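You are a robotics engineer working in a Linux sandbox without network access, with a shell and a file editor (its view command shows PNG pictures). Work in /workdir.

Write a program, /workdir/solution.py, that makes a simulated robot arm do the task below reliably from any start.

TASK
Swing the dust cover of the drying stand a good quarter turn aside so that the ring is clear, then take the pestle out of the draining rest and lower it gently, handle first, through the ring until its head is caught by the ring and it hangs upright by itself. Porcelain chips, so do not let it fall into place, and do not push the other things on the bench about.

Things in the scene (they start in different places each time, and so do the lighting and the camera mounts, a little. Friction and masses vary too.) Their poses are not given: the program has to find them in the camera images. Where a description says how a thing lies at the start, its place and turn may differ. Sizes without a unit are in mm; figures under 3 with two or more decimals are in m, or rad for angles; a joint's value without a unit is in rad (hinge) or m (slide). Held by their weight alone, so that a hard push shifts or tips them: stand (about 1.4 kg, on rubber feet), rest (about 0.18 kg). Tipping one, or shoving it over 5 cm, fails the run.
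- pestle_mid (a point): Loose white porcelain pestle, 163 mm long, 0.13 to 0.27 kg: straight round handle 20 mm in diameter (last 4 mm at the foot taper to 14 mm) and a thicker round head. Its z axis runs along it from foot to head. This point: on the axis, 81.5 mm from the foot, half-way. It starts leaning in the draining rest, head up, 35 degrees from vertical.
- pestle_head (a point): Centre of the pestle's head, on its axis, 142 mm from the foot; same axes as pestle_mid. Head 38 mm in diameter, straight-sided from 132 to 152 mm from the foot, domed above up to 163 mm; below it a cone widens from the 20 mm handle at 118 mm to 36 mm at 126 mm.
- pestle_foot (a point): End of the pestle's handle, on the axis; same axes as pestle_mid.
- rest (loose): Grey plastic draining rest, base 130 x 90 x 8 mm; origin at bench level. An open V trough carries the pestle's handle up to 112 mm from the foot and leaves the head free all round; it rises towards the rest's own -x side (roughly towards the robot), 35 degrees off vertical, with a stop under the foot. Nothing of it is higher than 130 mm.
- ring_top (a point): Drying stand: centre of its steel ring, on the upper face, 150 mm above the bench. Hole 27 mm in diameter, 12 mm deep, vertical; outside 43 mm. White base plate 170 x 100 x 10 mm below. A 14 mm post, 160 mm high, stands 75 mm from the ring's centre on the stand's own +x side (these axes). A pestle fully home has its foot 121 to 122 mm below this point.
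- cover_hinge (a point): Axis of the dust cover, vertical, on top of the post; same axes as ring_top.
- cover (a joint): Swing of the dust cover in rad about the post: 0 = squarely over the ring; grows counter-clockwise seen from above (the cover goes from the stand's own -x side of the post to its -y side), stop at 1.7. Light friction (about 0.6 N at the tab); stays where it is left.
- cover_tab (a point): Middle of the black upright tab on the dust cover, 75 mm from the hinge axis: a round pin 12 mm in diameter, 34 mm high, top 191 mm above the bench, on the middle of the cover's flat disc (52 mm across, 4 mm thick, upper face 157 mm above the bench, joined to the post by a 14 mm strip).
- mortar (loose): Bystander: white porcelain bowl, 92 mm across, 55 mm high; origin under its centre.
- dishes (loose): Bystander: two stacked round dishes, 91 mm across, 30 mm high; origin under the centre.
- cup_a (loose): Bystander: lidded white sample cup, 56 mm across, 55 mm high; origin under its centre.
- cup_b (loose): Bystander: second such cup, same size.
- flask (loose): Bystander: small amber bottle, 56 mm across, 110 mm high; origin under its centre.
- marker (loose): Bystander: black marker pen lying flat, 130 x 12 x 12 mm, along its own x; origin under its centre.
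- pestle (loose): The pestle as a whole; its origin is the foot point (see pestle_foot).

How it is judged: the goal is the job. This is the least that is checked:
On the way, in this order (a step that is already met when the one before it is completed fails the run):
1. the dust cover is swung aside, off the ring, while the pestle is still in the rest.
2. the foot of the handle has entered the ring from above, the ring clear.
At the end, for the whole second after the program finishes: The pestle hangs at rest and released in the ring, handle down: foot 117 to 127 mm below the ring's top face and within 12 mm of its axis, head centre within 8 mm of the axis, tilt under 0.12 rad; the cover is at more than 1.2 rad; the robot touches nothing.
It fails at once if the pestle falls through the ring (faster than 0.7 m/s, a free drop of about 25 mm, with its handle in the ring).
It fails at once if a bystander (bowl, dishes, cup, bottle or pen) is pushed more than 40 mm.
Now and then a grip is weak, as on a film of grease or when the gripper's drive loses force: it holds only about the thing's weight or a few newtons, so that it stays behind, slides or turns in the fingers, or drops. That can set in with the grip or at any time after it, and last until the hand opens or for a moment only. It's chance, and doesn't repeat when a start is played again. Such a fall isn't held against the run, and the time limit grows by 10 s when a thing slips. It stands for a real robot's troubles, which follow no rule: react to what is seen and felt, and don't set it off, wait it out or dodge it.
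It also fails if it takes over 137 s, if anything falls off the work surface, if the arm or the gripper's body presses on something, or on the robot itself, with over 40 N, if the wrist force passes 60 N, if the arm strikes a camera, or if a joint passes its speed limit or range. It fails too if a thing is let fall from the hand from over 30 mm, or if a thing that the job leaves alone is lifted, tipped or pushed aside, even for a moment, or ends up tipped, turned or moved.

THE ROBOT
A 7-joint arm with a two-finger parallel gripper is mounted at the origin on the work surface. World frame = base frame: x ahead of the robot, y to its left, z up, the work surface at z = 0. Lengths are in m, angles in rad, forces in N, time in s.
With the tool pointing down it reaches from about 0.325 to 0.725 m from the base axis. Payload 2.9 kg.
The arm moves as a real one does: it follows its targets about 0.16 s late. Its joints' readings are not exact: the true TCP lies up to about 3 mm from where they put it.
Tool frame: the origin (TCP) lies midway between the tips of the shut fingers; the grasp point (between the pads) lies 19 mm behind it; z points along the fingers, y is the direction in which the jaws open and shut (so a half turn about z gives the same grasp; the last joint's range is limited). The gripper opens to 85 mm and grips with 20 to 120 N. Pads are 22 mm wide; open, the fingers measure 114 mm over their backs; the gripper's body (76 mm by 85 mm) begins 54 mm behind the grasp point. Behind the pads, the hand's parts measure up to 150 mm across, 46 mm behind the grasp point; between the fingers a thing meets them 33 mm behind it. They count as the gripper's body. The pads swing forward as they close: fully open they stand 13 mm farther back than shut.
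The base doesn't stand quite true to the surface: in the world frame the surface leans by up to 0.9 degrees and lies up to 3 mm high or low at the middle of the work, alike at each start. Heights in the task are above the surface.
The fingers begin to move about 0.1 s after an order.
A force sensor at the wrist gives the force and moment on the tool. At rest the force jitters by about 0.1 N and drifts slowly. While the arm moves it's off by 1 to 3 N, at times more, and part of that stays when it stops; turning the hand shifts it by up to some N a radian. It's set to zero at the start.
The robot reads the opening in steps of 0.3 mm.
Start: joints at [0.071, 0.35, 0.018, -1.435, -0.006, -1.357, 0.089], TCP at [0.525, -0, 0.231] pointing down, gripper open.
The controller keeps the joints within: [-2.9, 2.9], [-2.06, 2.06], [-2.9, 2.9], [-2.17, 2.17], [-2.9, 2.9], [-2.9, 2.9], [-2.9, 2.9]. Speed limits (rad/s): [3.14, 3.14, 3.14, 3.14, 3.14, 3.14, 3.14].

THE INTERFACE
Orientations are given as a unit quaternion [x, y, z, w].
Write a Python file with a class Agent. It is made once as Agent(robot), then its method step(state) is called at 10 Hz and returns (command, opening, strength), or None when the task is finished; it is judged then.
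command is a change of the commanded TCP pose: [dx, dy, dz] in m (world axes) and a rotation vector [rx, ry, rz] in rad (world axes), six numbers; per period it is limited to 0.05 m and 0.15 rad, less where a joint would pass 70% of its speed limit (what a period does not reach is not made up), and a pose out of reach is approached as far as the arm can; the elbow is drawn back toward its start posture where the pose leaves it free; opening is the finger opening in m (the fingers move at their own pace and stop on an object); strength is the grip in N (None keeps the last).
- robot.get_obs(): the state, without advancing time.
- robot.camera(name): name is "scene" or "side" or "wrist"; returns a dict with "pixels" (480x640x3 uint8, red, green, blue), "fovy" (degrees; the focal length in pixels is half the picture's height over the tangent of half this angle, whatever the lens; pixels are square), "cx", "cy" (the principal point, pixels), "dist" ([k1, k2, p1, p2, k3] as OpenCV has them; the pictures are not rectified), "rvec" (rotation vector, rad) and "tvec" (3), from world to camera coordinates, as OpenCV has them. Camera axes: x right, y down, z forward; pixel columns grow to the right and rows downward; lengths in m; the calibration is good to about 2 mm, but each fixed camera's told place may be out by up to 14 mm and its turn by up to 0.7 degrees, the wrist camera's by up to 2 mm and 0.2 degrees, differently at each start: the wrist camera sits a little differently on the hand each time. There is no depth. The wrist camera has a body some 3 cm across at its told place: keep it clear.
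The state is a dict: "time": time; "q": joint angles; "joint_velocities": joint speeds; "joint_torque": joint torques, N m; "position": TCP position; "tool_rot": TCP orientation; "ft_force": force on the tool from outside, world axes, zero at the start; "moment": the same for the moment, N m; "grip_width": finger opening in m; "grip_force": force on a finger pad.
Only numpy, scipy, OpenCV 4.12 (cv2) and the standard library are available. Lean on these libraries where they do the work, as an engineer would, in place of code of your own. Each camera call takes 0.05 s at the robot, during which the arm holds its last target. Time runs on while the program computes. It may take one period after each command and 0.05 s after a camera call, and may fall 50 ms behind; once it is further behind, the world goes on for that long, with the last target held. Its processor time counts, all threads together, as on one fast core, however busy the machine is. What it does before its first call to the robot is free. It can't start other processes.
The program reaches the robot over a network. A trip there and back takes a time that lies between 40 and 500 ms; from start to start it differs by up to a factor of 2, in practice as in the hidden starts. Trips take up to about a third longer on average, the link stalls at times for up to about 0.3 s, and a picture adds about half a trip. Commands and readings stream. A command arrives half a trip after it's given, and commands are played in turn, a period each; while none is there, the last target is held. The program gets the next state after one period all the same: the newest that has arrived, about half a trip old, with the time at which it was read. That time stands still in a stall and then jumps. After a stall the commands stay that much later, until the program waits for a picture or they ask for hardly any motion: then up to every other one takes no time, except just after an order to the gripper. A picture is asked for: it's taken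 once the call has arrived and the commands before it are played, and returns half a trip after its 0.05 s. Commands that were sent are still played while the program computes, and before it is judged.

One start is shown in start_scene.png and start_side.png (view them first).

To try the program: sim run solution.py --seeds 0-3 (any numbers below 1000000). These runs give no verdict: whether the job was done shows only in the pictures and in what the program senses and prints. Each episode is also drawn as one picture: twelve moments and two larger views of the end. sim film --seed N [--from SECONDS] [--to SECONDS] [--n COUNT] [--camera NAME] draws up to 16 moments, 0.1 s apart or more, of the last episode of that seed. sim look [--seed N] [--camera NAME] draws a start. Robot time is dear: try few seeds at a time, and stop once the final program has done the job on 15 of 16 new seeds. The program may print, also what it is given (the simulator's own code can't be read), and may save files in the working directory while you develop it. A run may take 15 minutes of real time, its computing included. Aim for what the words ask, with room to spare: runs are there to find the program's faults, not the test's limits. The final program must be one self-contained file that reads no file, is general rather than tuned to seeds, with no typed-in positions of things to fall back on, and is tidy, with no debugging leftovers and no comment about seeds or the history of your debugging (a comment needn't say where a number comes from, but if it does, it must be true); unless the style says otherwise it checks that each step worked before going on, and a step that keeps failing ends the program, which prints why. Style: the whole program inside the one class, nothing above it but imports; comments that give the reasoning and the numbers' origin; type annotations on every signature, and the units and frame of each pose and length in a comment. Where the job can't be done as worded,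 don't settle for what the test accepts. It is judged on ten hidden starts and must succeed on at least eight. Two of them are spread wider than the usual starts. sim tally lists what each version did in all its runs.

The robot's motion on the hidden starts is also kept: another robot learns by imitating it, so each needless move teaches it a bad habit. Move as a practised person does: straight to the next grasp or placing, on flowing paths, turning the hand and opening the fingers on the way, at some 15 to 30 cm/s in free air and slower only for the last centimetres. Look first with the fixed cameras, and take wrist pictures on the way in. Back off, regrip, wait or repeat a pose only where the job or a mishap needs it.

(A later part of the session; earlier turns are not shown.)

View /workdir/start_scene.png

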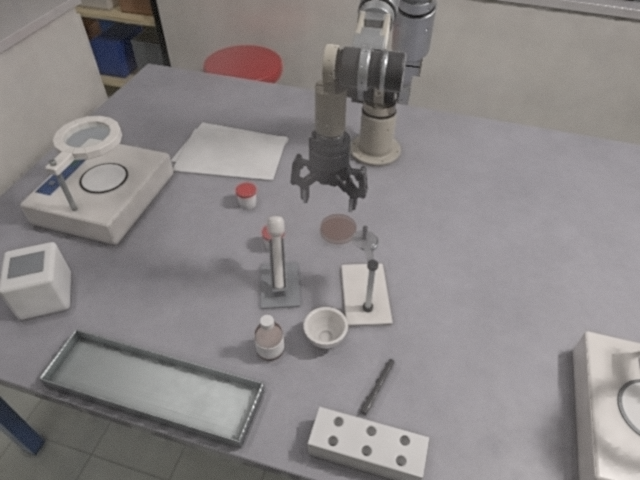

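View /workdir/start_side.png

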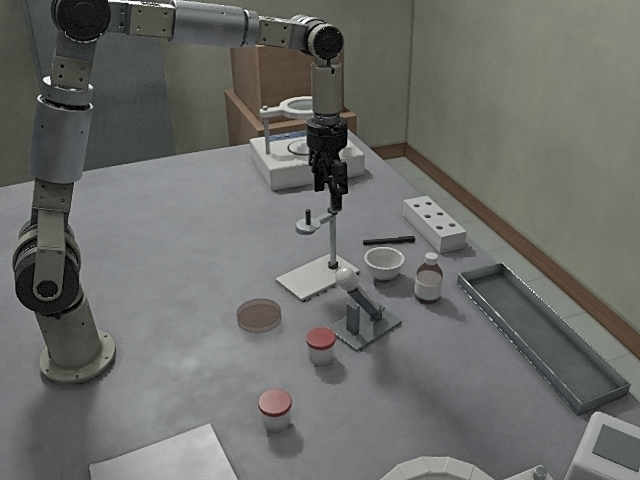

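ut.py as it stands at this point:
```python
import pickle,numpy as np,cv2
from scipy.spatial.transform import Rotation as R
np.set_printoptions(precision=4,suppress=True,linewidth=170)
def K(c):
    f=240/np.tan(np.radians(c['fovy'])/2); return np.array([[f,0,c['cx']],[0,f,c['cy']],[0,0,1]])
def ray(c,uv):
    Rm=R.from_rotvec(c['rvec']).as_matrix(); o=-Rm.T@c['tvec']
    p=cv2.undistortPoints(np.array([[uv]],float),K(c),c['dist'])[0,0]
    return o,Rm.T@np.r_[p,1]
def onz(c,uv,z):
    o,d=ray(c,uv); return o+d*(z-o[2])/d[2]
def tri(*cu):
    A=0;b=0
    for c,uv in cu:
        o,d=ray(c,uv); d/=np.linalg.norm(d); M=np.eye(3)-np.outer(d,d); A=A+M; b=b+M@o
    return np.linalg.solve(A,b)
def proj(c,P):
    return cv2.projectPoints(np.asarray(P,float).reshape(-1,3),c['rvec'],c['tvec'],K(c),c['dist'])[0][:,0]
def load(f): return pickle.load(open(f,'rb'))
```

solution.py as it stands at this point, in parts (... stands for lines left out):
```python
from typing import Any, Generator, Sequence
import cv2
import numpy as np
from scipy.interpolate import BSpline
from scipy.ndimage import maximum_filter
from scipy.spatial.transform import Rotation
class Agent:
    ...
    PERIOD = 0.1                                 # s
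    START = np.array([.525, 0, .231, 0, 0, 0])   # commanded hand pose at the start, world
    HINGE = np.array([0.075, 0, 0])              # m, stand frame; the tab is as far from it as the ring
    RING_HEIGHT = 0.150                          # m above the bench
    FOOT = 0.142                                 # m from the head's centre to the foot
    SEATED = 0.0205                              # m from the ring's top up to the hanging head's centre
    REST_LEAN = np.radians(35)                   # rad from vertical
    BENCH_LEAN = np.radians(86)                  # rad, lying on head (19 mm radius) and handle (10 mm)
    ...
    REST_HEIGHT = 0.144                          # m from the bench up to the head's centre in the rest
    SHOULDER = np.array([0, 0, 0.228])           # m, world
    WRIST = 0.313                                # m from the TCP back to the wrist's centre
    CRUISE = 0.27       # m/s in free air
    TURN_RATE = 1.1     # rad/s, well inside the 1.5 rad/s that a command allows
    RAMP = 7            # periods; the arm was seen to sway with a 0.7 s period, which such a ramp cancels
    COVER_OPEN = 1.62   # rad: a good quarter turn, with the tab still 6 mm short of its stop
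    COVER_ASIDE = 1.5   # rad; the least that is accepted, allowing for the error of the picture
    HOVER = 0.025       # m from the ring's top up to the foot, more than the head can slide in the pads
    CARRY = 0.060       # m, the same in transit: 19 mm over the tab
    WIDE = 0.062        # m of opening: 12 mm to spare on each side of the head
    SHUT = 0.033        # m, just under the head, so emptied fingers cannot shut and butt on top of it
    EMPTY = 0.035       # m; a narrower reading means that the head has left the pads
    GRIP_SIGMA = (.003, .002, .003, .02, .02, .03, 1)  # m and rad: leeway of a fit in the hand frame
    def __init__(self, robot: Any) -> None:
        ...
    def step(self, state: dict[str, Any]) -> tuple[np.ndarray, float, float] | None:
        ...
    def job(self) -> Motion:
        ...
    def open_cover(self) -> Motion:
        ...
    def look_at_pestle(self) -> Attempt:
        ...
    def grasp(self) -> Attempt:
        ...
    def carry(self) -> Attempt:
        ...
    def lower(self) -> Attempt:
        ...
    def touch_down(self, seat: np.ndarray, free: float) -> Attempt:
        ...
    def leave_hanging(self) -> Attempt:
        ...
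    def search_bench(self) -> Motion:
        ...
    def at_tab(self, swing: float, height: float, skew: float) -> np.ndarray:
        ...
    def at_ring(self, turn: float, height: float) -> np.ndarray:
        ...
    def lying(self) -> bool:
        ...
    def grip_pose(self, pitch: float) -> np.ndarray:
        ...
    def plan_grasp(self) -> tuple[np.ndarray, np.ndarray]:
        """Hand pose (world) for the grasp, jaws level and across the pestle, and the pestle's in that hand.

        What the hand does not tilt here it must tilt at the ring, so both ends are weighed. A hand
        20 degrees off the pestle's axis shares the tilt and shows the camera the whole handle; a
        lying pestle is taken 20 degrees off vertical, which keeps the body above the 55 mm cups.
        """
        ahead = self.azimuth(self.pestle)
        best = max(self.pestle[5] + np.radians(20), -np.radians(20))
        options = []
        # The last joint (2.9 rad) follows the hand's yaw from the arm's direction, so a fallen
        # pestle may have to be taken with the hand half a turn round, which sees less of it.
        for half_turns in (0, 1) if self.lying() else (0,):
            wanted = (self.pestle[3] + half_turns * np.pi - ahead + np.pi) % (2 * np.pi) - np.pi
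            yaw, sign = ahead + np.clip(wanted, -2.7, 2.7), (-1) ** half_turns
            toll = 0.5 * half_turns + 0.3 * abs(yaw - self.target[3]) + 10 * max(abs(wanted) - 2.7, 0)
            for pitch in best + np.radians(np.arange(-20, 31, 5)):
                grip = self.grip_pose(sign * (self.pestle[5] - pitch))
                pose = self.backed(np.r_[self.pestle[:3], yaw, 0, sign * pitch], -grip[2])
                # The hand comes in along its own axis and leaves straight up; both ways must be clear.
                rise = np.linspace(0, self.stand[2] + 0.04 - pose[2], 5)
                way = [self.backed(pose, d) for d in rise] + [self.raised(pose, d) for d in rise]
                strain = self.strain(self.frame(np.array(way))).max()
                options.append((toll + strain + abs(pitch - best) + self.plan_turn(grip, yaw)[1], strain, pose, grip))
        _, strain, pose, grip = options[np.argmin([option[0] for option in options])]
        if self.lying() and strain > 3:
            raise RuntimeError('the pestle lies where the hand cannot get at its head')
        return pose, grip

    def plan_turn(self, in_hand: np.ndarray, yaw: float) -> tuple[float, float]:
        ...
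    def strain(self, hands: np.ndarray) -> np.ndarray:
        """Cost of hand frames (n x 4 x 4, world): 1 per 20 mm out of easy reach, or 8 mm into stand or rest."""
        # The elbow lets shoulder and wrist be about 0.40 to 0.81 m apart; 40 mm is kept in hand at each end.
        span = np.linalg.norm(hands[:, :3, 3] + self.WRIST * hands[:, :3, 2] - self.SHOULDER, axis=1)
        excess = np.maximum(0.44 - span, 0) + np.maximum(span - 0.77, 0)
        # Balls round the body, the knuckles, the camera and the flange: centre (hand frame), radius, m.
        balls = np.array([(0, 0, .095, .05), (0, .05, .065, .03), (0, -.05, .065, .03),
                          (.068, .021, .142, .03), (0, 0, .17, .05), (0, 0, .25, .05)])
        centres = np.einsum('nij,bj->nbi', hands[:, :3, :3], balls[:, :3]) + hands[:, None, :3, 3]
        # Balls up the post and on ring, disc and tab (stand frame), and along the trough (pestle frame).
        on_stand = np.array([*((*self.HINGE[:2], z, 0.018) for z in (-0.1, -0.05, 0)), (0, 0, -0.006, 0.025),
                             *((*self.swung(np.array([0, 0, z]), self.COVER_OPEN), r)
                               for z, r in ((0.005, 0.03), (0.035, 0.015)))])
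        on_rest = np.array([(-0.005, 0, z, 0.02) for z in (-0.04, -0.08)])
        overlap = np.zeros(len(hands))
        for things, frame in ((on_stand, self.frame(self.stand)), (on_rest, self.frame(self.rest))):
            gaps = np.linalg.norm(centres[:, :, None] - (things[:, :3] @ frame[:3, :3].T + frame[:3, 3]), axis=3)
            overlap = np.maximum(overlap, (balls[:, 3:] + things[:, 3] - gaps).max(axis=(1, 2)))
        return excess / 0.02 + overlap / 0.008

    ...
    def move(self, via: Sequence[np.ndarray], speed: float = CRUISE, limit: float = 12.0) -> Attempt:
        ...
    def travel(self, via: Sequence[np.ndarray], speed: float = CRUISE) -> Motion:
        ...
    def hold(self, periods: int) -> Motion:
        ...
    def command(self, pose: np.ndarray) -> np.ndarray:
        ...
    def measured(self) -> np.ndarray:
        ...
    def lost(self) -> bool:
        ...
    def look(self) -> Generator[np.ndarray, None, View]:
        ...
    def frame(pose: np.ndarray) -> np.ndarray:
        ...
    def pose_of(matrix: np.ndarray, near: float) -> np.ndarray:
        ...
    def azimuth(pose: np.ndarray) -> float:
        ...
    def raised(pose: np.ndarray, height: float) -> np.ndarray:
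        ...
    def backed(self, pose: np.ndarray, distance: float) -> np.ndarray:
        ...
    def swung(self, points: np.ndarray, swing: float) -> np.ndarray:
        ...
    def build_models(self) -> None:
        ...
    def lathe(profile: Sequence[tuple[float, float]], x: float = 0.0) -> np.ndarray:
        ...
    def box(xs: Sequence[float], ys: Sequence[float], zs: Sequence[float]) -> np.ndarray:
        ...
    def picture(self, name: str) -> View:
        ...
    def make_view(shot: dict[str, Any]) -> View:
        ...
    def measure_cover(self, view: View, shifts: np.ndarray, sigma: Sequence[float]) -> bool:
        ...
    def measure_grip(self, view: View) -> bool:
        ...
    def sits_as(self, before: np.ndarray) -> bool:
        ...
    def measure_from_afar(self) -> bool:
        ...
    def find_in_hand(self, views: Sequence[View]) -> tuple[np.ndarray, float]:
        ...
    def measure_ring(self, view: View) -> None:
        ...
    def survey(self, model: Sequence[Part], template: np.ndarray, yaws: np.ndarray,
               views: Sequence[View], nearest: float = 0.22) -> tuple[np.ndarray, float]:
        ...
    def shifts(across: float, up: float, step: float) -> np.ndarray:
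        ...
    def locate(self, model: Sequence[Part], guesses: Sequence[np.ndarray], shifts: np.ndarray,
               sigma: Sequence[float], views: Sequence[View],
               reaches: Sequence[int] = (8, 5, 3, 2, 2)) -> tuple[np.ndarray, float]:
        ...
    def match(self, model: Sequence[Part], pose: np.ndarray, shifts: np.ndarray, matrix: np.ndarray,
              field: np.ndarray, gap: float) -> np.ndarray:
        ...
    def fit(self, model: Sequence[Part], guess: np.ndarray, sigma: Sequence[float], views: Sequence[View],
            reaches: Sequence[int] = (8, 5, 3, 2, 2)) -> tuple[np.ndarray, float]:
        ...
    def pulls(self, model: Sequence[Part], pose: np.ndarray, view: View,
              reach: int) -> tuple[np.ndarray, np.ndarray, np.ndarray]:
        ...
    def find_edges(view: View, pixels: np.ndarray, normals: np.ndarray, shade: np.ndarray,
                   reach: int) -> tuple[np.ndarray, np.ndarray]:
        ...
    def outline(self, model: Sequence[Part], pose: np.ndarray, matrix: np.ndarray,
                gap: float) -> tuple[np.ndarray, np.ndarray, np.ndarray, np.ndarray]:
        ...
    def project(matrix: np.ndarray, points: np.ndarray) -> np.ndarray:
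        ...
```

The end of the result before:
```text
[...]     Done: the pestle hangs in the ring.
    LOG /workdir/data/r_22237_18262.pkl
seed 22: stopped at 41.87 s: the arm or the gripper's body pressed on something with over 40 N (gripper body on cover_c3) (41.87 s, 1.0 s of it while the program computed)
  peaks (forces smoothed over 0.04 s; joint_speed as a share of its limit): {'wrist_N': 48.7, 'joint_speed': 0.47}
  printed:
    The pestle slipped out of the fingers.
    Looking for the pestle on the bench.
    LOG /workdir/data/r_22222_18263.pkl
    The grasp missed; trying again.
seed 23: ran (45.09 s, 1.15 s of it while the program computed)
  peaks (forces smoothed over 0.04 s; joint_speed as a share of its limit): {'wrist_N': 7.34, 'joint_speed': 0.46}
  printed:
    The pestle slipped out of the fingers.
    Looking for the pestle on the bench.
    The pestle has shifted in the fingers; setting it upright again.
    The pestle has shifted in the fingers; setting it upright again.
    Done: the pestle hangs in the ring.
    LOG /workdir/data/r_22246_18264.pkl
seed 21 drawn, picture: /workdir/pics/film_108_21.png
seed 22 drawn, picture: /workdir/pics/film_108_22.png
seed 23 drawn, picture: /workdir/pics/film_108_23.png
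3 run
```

```bash
cd /workdir && python3 show.py fits 22 0 | head -14; python3 show.py trace 22 19 45 | cut -c1-170; ls -lt data | head; grep -n "seed 19" -A8 all.txt | tail -24
```

View /workdir/pics/film_108_22.png

```text
  1.0 survey          0.82 [422.8 353.1 150.2] [0.132 0.    0.    0.098] d [0. 0. 0.]
  1.0 survey          0.63 [ 559.8 -252.1  143.9] [ 0.398  0.    -0.611  0.   ] d [0. 0. 0.]
  4.0 locate          0.84 [428.5 337.8 147.4] [0.128 0.02  0.    0.1  ] d [1.7 0.7 5.2]
  4.0 locate          0.43 [428.8 337.8 147.5] [0.128 0.02  0.002 0.747] d [ 1.9  0.7 -2.7]
  4.0 locate          0.39 [428.8 337.8 147.4] [0.128 0.02  0.002 1.366] d [ 2.   0.7 -2.8]
  7.1 locate          0.74 [429.8 338.  148.6] [ 0.128  0.019 -0.     1.571] d [-0.7  0.2 -0.8]
  7.1 locate          0.63 [429.8 337.9 148.8] [ 0.129  0.018 -0.     0.75 ] d [1.3 0.2 1.4]
  7.1 locate          0.57 [429.8 338.  147.7] [ 0.128  0.019 -0.     0.07 ] d [-0.7  0.3  2.3]
 10.6 locate          0.58 [ 566.1 -259.8  137.1] [ 0.389  0.    -0.627  0.   ] d [-1.7  0.3  1.2]
 10.6 look_at_pestle  0.82 [ 566.1 -259.9  136.8] [ 0.399  0.    -0.625  0.   ] d [ 0.1 -0.1 -0.4]
 13.0 measure_grip    0.73 [-0.8  0.1  9.7] [ 0.001 -0.001 -0.352  0.   ] d [-0.8  0.1 -0.3]
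 13.0 locate          0.75 [-1.   0.   9.1] [ 0.001 -0.    -0.354  0.   ] d [3.  0.  5.1]
 13.0 locate          0.61 [1.6 0.9 3.3] [-0.001  0.005  0.314  0.   ] d [1.6 0.9 3.3]
 13.0 locate          0.56 [-0.5  0.2 -5.1] [-0.004  0.01   0.373  0.   ] d [1.5 0.2 0.9]
19.07 look_at_pestle/travel/move   [401.1 -28.3 238.5] [0.01 0.   0.17] [33.  48.4 59.9] [-1.  -1.6  0.2] 62.1 0 
19.17 look_at_pestle/travel/move   [400.8 -28.4 236.4] [0.01 0.   0.17] [23.9 31.9 51.1] [ 0.1 -1.2  0.8] 62.1 0 0.05
20.02 look_at_pestle/travel/move   [400.4 -28.6 232.2] [0.01 0.   0.17] [0.8 0.7 7. ] [-0.5 -0.6  0.1] 62.1 0 
20.15 look_at_pestle/travel/move   [399.7 -28.8 226. ] [0.01 0.   0.17] [ 1.5  0.6 13.2] [-0.4 -0.7  0.1] 62.1 0 
20.24 look_at_pestle/travel/move   [398.7 -29.2 217.6] [0.01 0.   0.17] [ 2.4  0.8 21.6] [-0.4 -0.6  0.1] 62.1 0 
20.31 look_at_pestle/travel/move   [397.6 -29.6 207.1] [0.01 0.   0.17] [ 3.5  1.2 32. ] [-0.5 -0.6 -0. ] 62.1 0 
20.45 look_at_pestle/travel/move   [396.2 -30.1 194.5] [0.01 0.   0.17] [ 4.9  1.7 44.2] [-0.5 -0.4  0.2] 62.1 0 
20.55 look_at_pestle/travel/move   [394.5 -30.7 179.8] [0.01 0.   0.17] [ 6.3  2.2 57.2] [-0.  -0.3  0.3] 62.1 0 
20.63 look_at_pestle/travel/move   [392.9 -31.3 165.1] [0.01 0.   0.17] [ 7.6  2.7 69.4] [ 0.3 -0.5  0.7] 62.1 0 
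20.71 look_at_pestle/travel/move   [391.3 -31.9 150.4] [0.01 0.   0.17] [ 8.9  3.2 80.7] [-0.1 -0.1  0.4] 62.1 0 
20.84 look_at_pestle/travel/move   [389.6 -32.5 135.7] [0.01 0.   0.17] [ 9.5  3.5 85.5] [ 0.1 -0.8 -0.2] 62.1 0 
20.92 look_at_pestle/travel/move   [388.  -33.1 121.1] [0.01 0.   0.17] [10.4  3.7 93. ] [-0.2 -0.2  0.3] 62.1 0 
21.04 look_at_pestle/travel/move   [386.6 -33.6 108.5] [0.01 0.   0.17] [10.1  3.6 93.1] [-0.3 -0.8 -0.9] 62.1 0 
21.14 look_at_pestle/travel/move   [385.4 -34.   98. ] [0.01 0.   0.17] [10.8  3.6 95.4] [ 0.2 -0.1  0.4] 62.1 0 
21.24 look_at_pestle/travel/move   [384.5 -34.4  89.6] [0.01 0.   0.17] [10.5  3.4 91.8] [-0.3 -0.2 -0. ] 62.1 0 
21.34 look_at_pestle/travel/move   [383.8 -34.6  83.3] [0.01 0.   0.17] [ 9.6  3.2 84.4] [-0.1 -0.7  0.1] 62.1 0 
21.43 look_at_pestle/travel/move   [383.3 -34.8  79.1] [0.01 0.   0.17] [ 8.7  2.9 75.4] [-0.5 -0.7  0.1] 62.1 0 
21.49 look_at_pestle/travel/move   [383.1 -34.9  77. ] [0.01 0.   0.17] [ 7.9  2.7 69. ] [-0.1 -0.8  0. ] 62.1 0 
21.58 grasp/move                   [383.  -34.9  76.4] [0.01 0.   0.17] [ 6.6  2.4 56.3] [-0.  -0.8 -0.2] 62.1 0 0.06
22.48 grasp/move                   [382.7 -35.   75.4] [0.01 0.   0.17] [0.5 0.1 2.1] [-0.3 -0.3 -0. ] 62.1 0 
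22.58 grasp/move                   [382.4 -35.1  73.7] [0.01 0.   0.17] [0.8 0.3 3.6] [-0.2 -0.2  0.1] 62.1 0 
22.68 grasp/move                   [381.9 -35.3  71.5] [0.01 0.   0.17] [1.2 0.4 5.8] [-0.2 -0.3  0. ] 62.1 0 
22.77 grasp/move                   [381.3 -35.5  68.8] [0.01 0.   0.17] [1.8 0.6 8.5] [-0.2 -0.3  0. ] 62.1 0 
22.88 grasp/move                   [380.6 -35.7  65.5] [0.01 0.   0.17] [ 2.4  0.8 11.6] [-0.3 -0.3  0.2] 56.1 0 
22.98 grasp/move                   [379.8 -36.   61.7] [0.01 0.   0.17] [ 3.1  1.  15.1] [-0.3 -0.4  0.2] 49.9 0 
23.07 grasp/move                   [379.1 -36.2  57.8] [0.01 0.   0.17] [ 3.8  1.2 18.1] [ 0.  -0.3  0. ] 49.9 0 
23.18 grasp/move                   [378.3 -36.4  54. ] [0.01 0.   0.17] [ 4.3  1.2 20.6] [-0.2 -0.5 -0.1] 49.9 0 
23.27 grasp/move                   [377.6 -36.5  50.1] [0.01 0.   0.17] [ 4.6  1.4 22.5] [-0.5 -0.6  0.2] 49.9 0 
23.37 grasp/move                   [376.9 -36.5  46.3] [0.01 0.   0.17] [ 4.8  1.2 24.2] [ 0.1 -0.6  0.3] 49.9 0 
23.48 grasp/move                   [376.2 -36.5  42.4] [0.01 0.   0.17] [ 4.8  0.8 24.8] [-0.2 -0.3  0.2] 49.9 0 
23.54 grasp/move                   [375.5 -36.5  38.5] [0.01 0.   0.17] [ 4.9  0.7 26.4] [-0.4 -0.6  0.2] 49.9 0 
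23.68 grasp/move                   [374.8 -36.5  34.7] [0.01 0.   0.17] [ 4.7  0.4 25.6] [-0.3 -0.7  0.4] 49.9 0 
23.77 grasp/move                   [374.2 -36.5  30.8] [0.01 0.   0.17] [ 4.7  0.2 26. ] [-0.1 -0.5  0.2] 49.9 0 
23.87 grasp/move                   [373.5 -36.5  27. ] [0.01 0.   0.17] [ 4.6  0.1 26.1] [ 0.  -0.3  0.2] 49.9 0 
23.95 grasp/move                   [372.8 -36.5  23.1] [0.01 0.   0.17] [ 4.7  0.1 26.7] [ 0.2 -0.9  0.2] 49.9 0 
24.02 grasp/move                   [372.1 -36.5  19.2] [0.01 0.   0.17] [ 4.8  0.  27.7] [-0.5 -1.   0.7] 49.9 0 
24.18 grasp/move                   [371.5 -36.5  15.9] [0.01 0.   0.17] [ 4.3 -0.  24.9] [-0.4 -0.8  0.3] 49.9 0 
24.25 grasp/move                   [371.  -36.5  13.2] [0.01 0.   0.17] [ 4.4 -0.  25.1] [-0.6 -0.6  0.2] 49.9 0 
24.38 grasp/move                   [370.7 -36.5  10.9] [0.01 0.   0.17] [ 3.9 -0.1 22.5] [-0.  -0.3  0.1] 49.9 0 
24.48 grasp/move                   [370.4 -36.5   9.3] [0.01 0.   0.17] [ 3.5 -0.2 20.3] [-0.5 -0.4  0.2] 49.9 0 
24.59 grasp/move                   [370.2 -36.5   8.2] [0.01 0.   0.17] [ 2.9 -0.2 16.9] [-0.5 -0.   0.1] 49.9 0 
24.68 grasp/move                   [370.9 -36.6  11.7] [0.01 0.   0.17] [ 2.2 -0.3 10.5] [ 0.3 -0.4 13.4] 49.9 7 
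24.75 grasp/move                   [371.6 -36.7  15.2] [0.01 0.   0.17] [ 1.4 -0.4  6.5] [-1.  -0.7 30.3] 49.9 15 
24.82 grasp/move                   [372.3 -36.8  18.7] [0.02 0.   0.17] [ 0.8 -1.7  2.6] [-3.2  0.7 46.4] 49.9 23 
total 332528
-rw-r--r-- 1 agent agent 19588352 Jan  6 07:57 run23.pkl
-rw-r--r-- 1 agent agent 14027865 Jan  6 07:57 run21.pkl
-rw-r--r-- 1 agent agent  9344979 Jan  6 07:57 run22.pkl
-rw-r--r-- 1 agent agent 19596523 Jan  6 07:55 run20.pkl
-rw-r--r-- 1 agent agent  7462907 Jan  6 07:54 run17.pkl
-rw-r--r-- 1 agent agent 12129427 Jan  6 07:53 run4.pkl
-rw-r--r-- 1 agent agent  9356557 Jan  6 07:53 run18.pkl
-rw-r--r-- 1 agent agent  7456934 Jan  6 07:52 run16.pkl
-rw-r--r-- 1 agent agent  7499195 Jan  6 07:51 run113.pkl
375-    The pestle slipped out of the fingers.
376-    Looking for the pestle on the bench.
377-seed 20: ran (48.43 s, 1.12 s of it while the program computed)
378-  peaks (forces smoothed over 0.04 s; joint_speed as a share of its limit): {'wrist_N': 8.57, 'joint_speed': 0.78}
379-  printed:
380-    The pestle slipped out of the fingers.
--
386:seed 19 drawn, picture: /workdir/pics/film_104_19.png
387-seed 20 drawn, picture: /workdir/pics/film_104_20.png
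388-2 run
389:seed 19: stopped at 34.86 s: the arm or the gripper's body pressed on something with over 40 N (gripper body on cover_c3) (34.86 s, 0.87 s of it while the program computed)
390-  peaks (forces smoothed over 0.04 s; joint_speed as a share of its limit): {'wrist_N': 38.41, 'joint_speed': 0.31}
391-  printed:
392-    The pestle slipped out of the fingers.
393-    Looking for the pestle on the bench.
394:seed 19 drawn, picture: /workdir/pics/film_105_19.png
395-1 run
396-seed 21: ran (36.84 s, 0.92 s of it while the program computed)
397-  peaks (forces smoothed over 0.04 s; joint_speed as a share of its limit): {'wrist_N': 4.63, 'joint_speed': 0.61}
398-  printed:
399-    The pestle slipped out of the fingers.
400-    Looking for the pestle on the bench.
401-    Done: the pestle hangs in the ring.
402-    LOG /workdir/data/r_22237_18262.pkl
```

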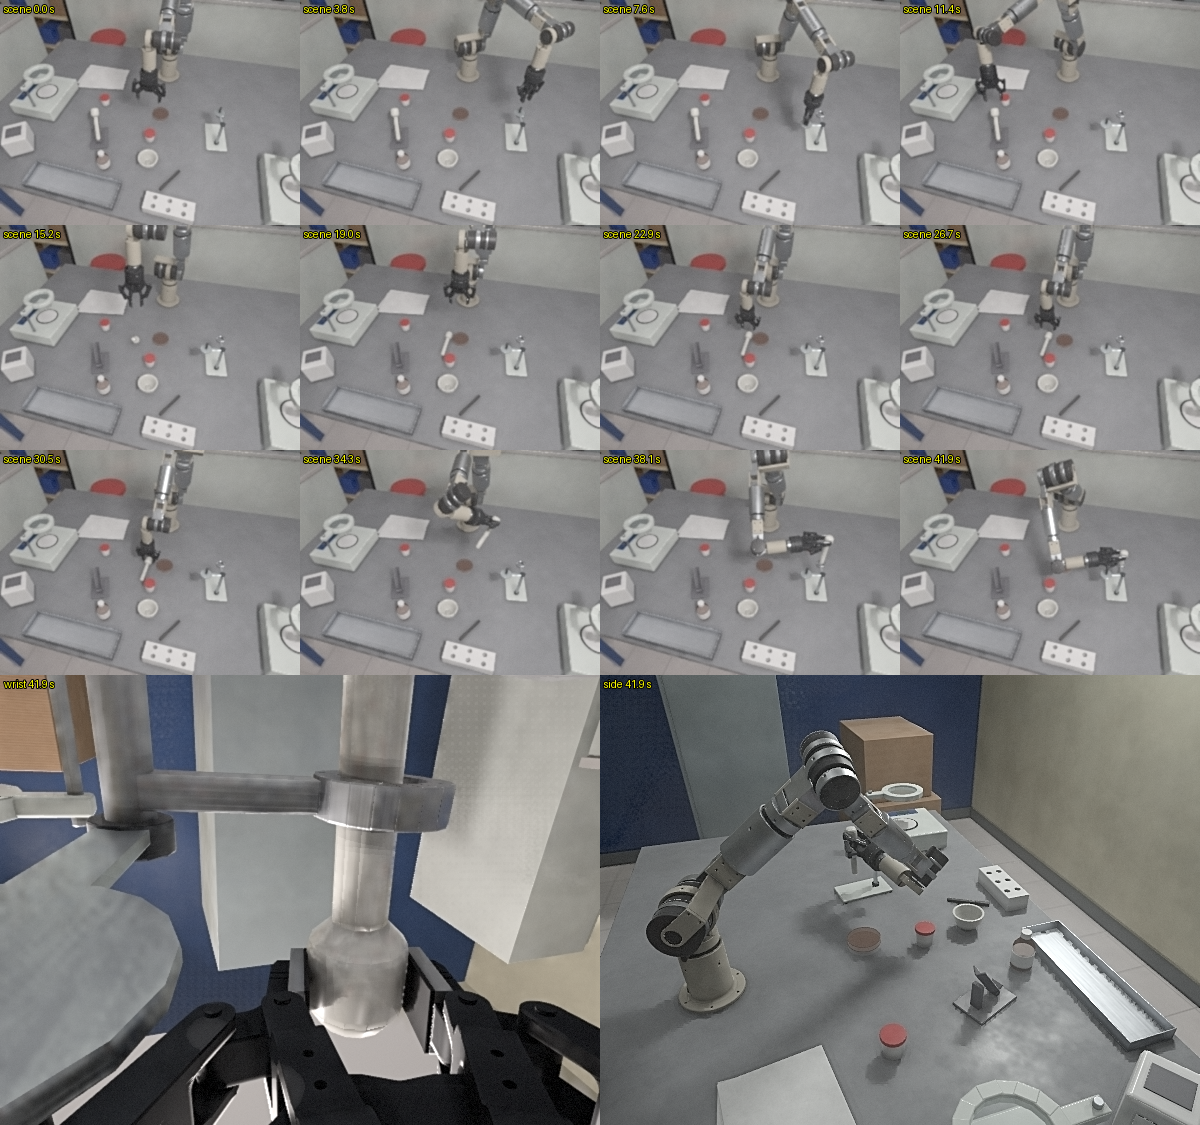

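```bash
cd /workdir && cat > t9.py <<'E'
import glob,re
from ut import *
from solution import Agent
A=Agent(None)
for fn in sorted(glob.glob('data/run*.pkl'),key=lambda f:int(re.findall(r'\d+',f)[0])):
    try: L,P,F=load(fn)
    except Exception as e: print(fn,e);continue
    g=[l[0]['grip_force'] for l in L if l[3].startswith(('carry','lower')) and l[0]['grip_width']>.035 and l[0]['grip_width']<.04]
    st=[f for f in F if f[1]=='stand_model' and f[5]>.5 and f[4][6]>1.4 and f[0]!='measure_from_afar']
    lp=[f for f in F if f[0]=='look_at_pestle' and f[5]>.5]
    if not st or not lp: continue
    A.stand=st[0][4];A.rest=lp[0][4];A.pestle=lp[-1][4]
    A.target=np.r_[A.pestle[:4],0,0]
    s='%s gf %.0f..%.0f'%(fn,min(g[2:] or [0]),max(g or [0]))
    try:
        pose,grip=A.plan_grasp();turn,c=A.plan_turn(grip,pose[3]);A.in_hand=grip
        h=A.at_ring(turn,A.SEATED-A.FOOT);H=A.frame(h[None])
        span=np.linalg.norm(H[0,:3,3]+A.WRIST*H[0,:3,2]-A.SHOULDER)
        ex=(max(.44-span,0)+max(span-.77,0))/.02
        s+=' lying %d grip %.2f cost %.2f ring overlap %.0f mm span %.2f'%(A.lying(),grip[5],c,(A.strain(H)[0]-ex)*8,span)
    except RuntimeError as e: s+=' '+str(e)
    print(s,L[-1][3])
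E
python3 t9.py
```

```text
data/run0.pkl gf 26..30 lying 0 grip -0.35 cost 0.00 ring overlap 0 mm span 0.65 
data/run1.pkl gf 26..26 lying 0 grip -0.35 cost 0.00 ring overlap 0 mm span 0.63 
data/run2.pkl gf 26..26 lying 0 grip -0.35 cost 0.00 ring overlap 0 mm span 0.68 
data/run3.pkl gf 25..26 lying 0 grip -0.35 cost 0.00 ring overlap 0 mm span 0.71 
data/run4.pkl gf 26..27 lying 0 grip -0.35 cost 0.05 ring overlap 0 mm span 0.71 
data/run5.pkl gf 0..53 lying 1 grip -1.06 cost 0.56 ring overlap 0 mm span 0.43 
data/run6.pkl gf 26..27 lying 0 grip -0.35 cost 0.00 ring overlap 0 mm span 0.58 
data/run7.pkl gf 27..28 lying 0 grip -0.17 cost 0.00 ring overlap 0 mm span 0.71 
data/run8.pkl gf 26..26 lying 0 grip -0.35 cost 0.00 ring overlap 0 mm span 0.63 
data/run9.pkl gf 26..27 lying 0 grip -0.35 cost 0.00 ring overlap 0 mm span 0.69 
data/run10.pkl gf 0..52 lying 1 grip -1.69 cost 0.21 ring overlap 0 mm span 0.70 
data/run11.pkl gf 26..27 lying 0 grip -0.26 cost 0.00 ring overlap 0 mm span 0.70 
data/run12.pkl gf 26..27 lying 0 grip -0.35 cost 0.21 ring overlap 0 mm span 0.70 
data/run13.pkl gf 0..53 lying 1 grip -0.81 cost 0.00 ring overlap 0 mm span 0.48 
data/run14.pkl gf 0..53 lying 1 grip 0.89 cost 0.10 ring overlap 0 mm span 0.45 
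data/run15.pkl gf 0..52 lying 1 grip 1.15 cost 0.58 ring overlap 0 mm span 0.48 
data/run16.pkl gf 0..27 lying 0 grip -0.35 cost 0.00 ring overlap 0 mm span 0.63 
data/run17.pkl gf 12..26 lying 0 grip -0.35 cost 0.00 ring overlap 0 mm span 0.64 
data/run18.pkl gf 27..27 lying 0 grip -0.35 cost 0.00 ring overlap 0 mm span 0.66 
data/run19.pkl gf 18..31 lying 0 grip -0.35 cost 0.00 ring overlap 0 mm span 0.65 
data/run20.pkl gf 12..53 lying 1 grip -1.01 cost 0.47 ring overlap 0 mm span 0.47 
data/run21.pkl gf 0..53 lying 1 grip 0.98 cost 0.05 ring overlap 0 mm span 0.44 
data/run22.pkl gf 0..27 lying 1 grip -1.67 cost 3.28 ring overlap 21 mm span 0.44 grasp/move
data/run23.pkl gf 0..52 lying 1 grip -1.60 cost 0.21 ring overlap 0 mm span 0.73 
data/run113.pkl gf 26..27 lying 0 grip -0.35 cost 0.00 ring overlap 0 mm span 0.63
```

```bash
cd /workdir && python3 t9.py > before.txt; cp solution.py v2.py; python3 - <<'E'
s=open('solution.py').read()
def rep(a,b):
    global s
    assert s.count(a)==1,a
    s=s.replace(a,b)
rep("""                rise = np.linspace(0, self.stand[2] + 0.04 - pose[2], 5)
""","""                rise = np.linspace(0, self.stand[2] + 0.04 - pose[2], 7)
""")
rep("""                strain = self.strain(self.frame(np.array(way))).max()
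                options.append((toll + strain + abs(pitch - best) + self.plan_turn(grip, yaw)[1], strain, pose, grip))
        _, strain, pose, grip = options[np.argmin([option[0] for option in options])]
        if self.lying() and strain > 3:
            raise RuntimeError('the pestle lies where the hand cannot get at its head')
""","""                strains = self.strain(self.frame(np.array(way))).max(), self.plan_turn(grip, yaw)[1]
                options.append((toll + abs(pitch - best) + sum(strains), max(strains), pose, grip))
        _, strain, pose, grip = options[np.argmin([option[0] for option in options])]
        if self.lying() and strain > 3:  # more than the margins in strain() can cover
            raise RuntimeError('the pestle lies so that the hand cannot both take it and bring it to the ring')
""")
rep("or 8 mm into stand or rest","or 4 mm into stand or rest")
rep("overlap / 0.008","overlap / 0.004")
open('solution.py','w').write(s)
E
python3 t9.py > after.txt; diff before.txt after.txt; awk 'length>120' solution.py; python3 show.py trace 19 10.5 13 | cut -c1-150
cat > t10.py <<'E'
import numpy as np, time, v2, solution
r=np.random.default_rng(0);d=0;ab=[0,0];n=0
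A,B=v2.Agent(None),solution.Agent(None)
for i in range(150):
    sg=r.choice([-1,1])
    st=np.r_[r.uniform(.38,.66),sg*r.uniform(.08,.38),.15,r.uniform(-.7,.7),0,0,1.6]
    pe=np.r_[r.uniform(.38,.64),-sg*r.uniform(.08,.36),.14,r.uniform(-.7,.7),0,-.61,0]
    o=[]
    for X in A,B:
        X.stand=st;X.rest=X.pestle=pe;X.target=np.r_[st[:4]+(0,0,0,1.2),0,0]
        t=time.process_time();p,g=X.plan_grasp();t=time.process_time()-t
        o.append(np.r_[p,X.plan_turn(g,p[3])[0]])
    if abs(o[0]-o[1]).max()>1e-6: d+=1;print(np.round(st[:4],2),np.round(pe[:4],2),np.round(o[0]-o[1],2))
print('changed',d,'t',t)
E
python3 t10.py
```

```text
6c6
< data/run5.pkl gf 0..53 lying 1 grip -1.06 cost 0.56 ring overlap 0 mm span 0.43 
---
> data/run5.pkl gf 0..53 lying 1 grip -1.06 cost 0.59 ring overlap 0 mm span 0.43 
23c23
< data/run22.pkl gf 0..27 lying 1 grip -1.67 cost 3.28 ring overlap 21 mm span 0.44 grasp/move
---
> data/run22.pkl gf 0..27 the pestle lies so that the hand cannot both take it and bring it to the ring grasp/move
10.50 grasp/hold                   [ 507.5 -200.4  126.9] [ 0.05  0.   -0.27] [-1.3 -0.   4.7] [ 0.  -0.2 -0.3] 62.1 0 
10.61 carry/move                   [ 507.5 -200.4  130.4] [ 0.05  0.   -0.27] [-0.4  0.1 -1.6] [-0.1 -0.  -0.5] 62.1 0 0.05
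11.33 carry/move                   [ 507.5 -200.3  137.2] [ 0.05  0.   -0.27] [  0.5  -0.4 -10.1] [-2.4  0.4  6.4] 37.1 27 
11.41 carry/move                   [ 507.5 -200.   147.5] [ 0.05  0.   -0.27] [  0.5  -0.8 -20.4] [-2.3  0.5  6.7] 37.1 27 
11.55 carry/move                   [ 507.4 -199.1  161.2] [ 0.05  0.   -0.27] [  0.5  -1.7 -34.1] [-2.5  0.5  6.7] 37.1 27 
11.62 carry/move                   [ 507.3 -197.3  178.3] [ 0.05  0.   -0.26] [  0.7  -3.5 -51.2] [-2.5  0.3  6.8] 37.1 27 
11.73 carry/move                   [ 507.  -193.9  198.6] [ 0.05  0.   -0.26] [  0.9  -6.9 -71.5] [-2.7  0.9  7. ] 37.1 27 
11.86 carry/move                   [ 506.6 -188.   221.8] [ 0.05  0.   -0.25] [  0.5 -12.3 -94.5] [ 1.9 -1.3 -2.3] 37.1 26 
11.92 carry/move                   [ 505.9 -179.6  244.3] [ 0.05  0.   -0.23] [  -1.9  -19.  -116. ] [-0.8  0.6 -3.9] 37.1 26 
11.92 carry/move                   [ 505.1 -168.5  265.5] [ 0.05  0.   -0.22] [  -1.1  -30.1 -137.2] [-0.8  0.6 -3.9] 37.1 26 
12.12 carry/move                   [ 504.1 -154.3  284.9] [ 0.05  0.   -0.19] [   1.9  -44.8 -133.9] [ 0.1  0.1 -2.8] 37.1 26 
12.25 carry/move                   [ 502.8 -137.1  301.5] [ 0.05  0.   -0.17] [   3.7  -62.2 -133. ] [ 0.4 -0.6 -2.2] 37.1 26 
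12.29 carry/move                   [ 501.3 -117.3  315.1] [ 0.05  0.   -0.13] [   5.2  -81.7 -143.1] [ 0.  -0.3 -2.6] 37.1 26 
12.43 carry/move                   [499.7 -95.7 325.4] [ 0.05  0.   -0.1 ] [   6.  -100.7 -139.1] [-0.1  0.3 -4. ] 37.1 26 
12.50 carry/move                   [498.  -72.9 332.5] [ 0.05  0.01 -0.06] [   7.8 -121.1 -132.6] [-0.  -0.4 -3. ] 37.1 26 
12.59 carry/move                   [496.2 -49.3 337. ] [ 0.05  0.01 -0.02] [   9.4 -140.  -117.8] [ 0.2 -0.  -3.4] 37.1 26 
12.75 carry/move                   [494.5 -25.5 339.1] [0.05 0.01 0.02] [  10.1 -151.1  -85.9] [-0.9 -1.  -2.8] 37.1 26 
12.85 carry/move                   [492.7  -1.6 339.4] [0.05 0.01 0.06] [  10.6 -163.8  -66.2] [ 0.5 -0.4 -3. ] 37.1 26 
12.95 carry/move                   [490.9  22.4 339.1] [0.05 0.01 0.1 ] [  11.4 -172.4  -48.1] [ 0.5 -0.6 -2.7] 37.1 26 
changed 0 t 0.009801086999999598
```

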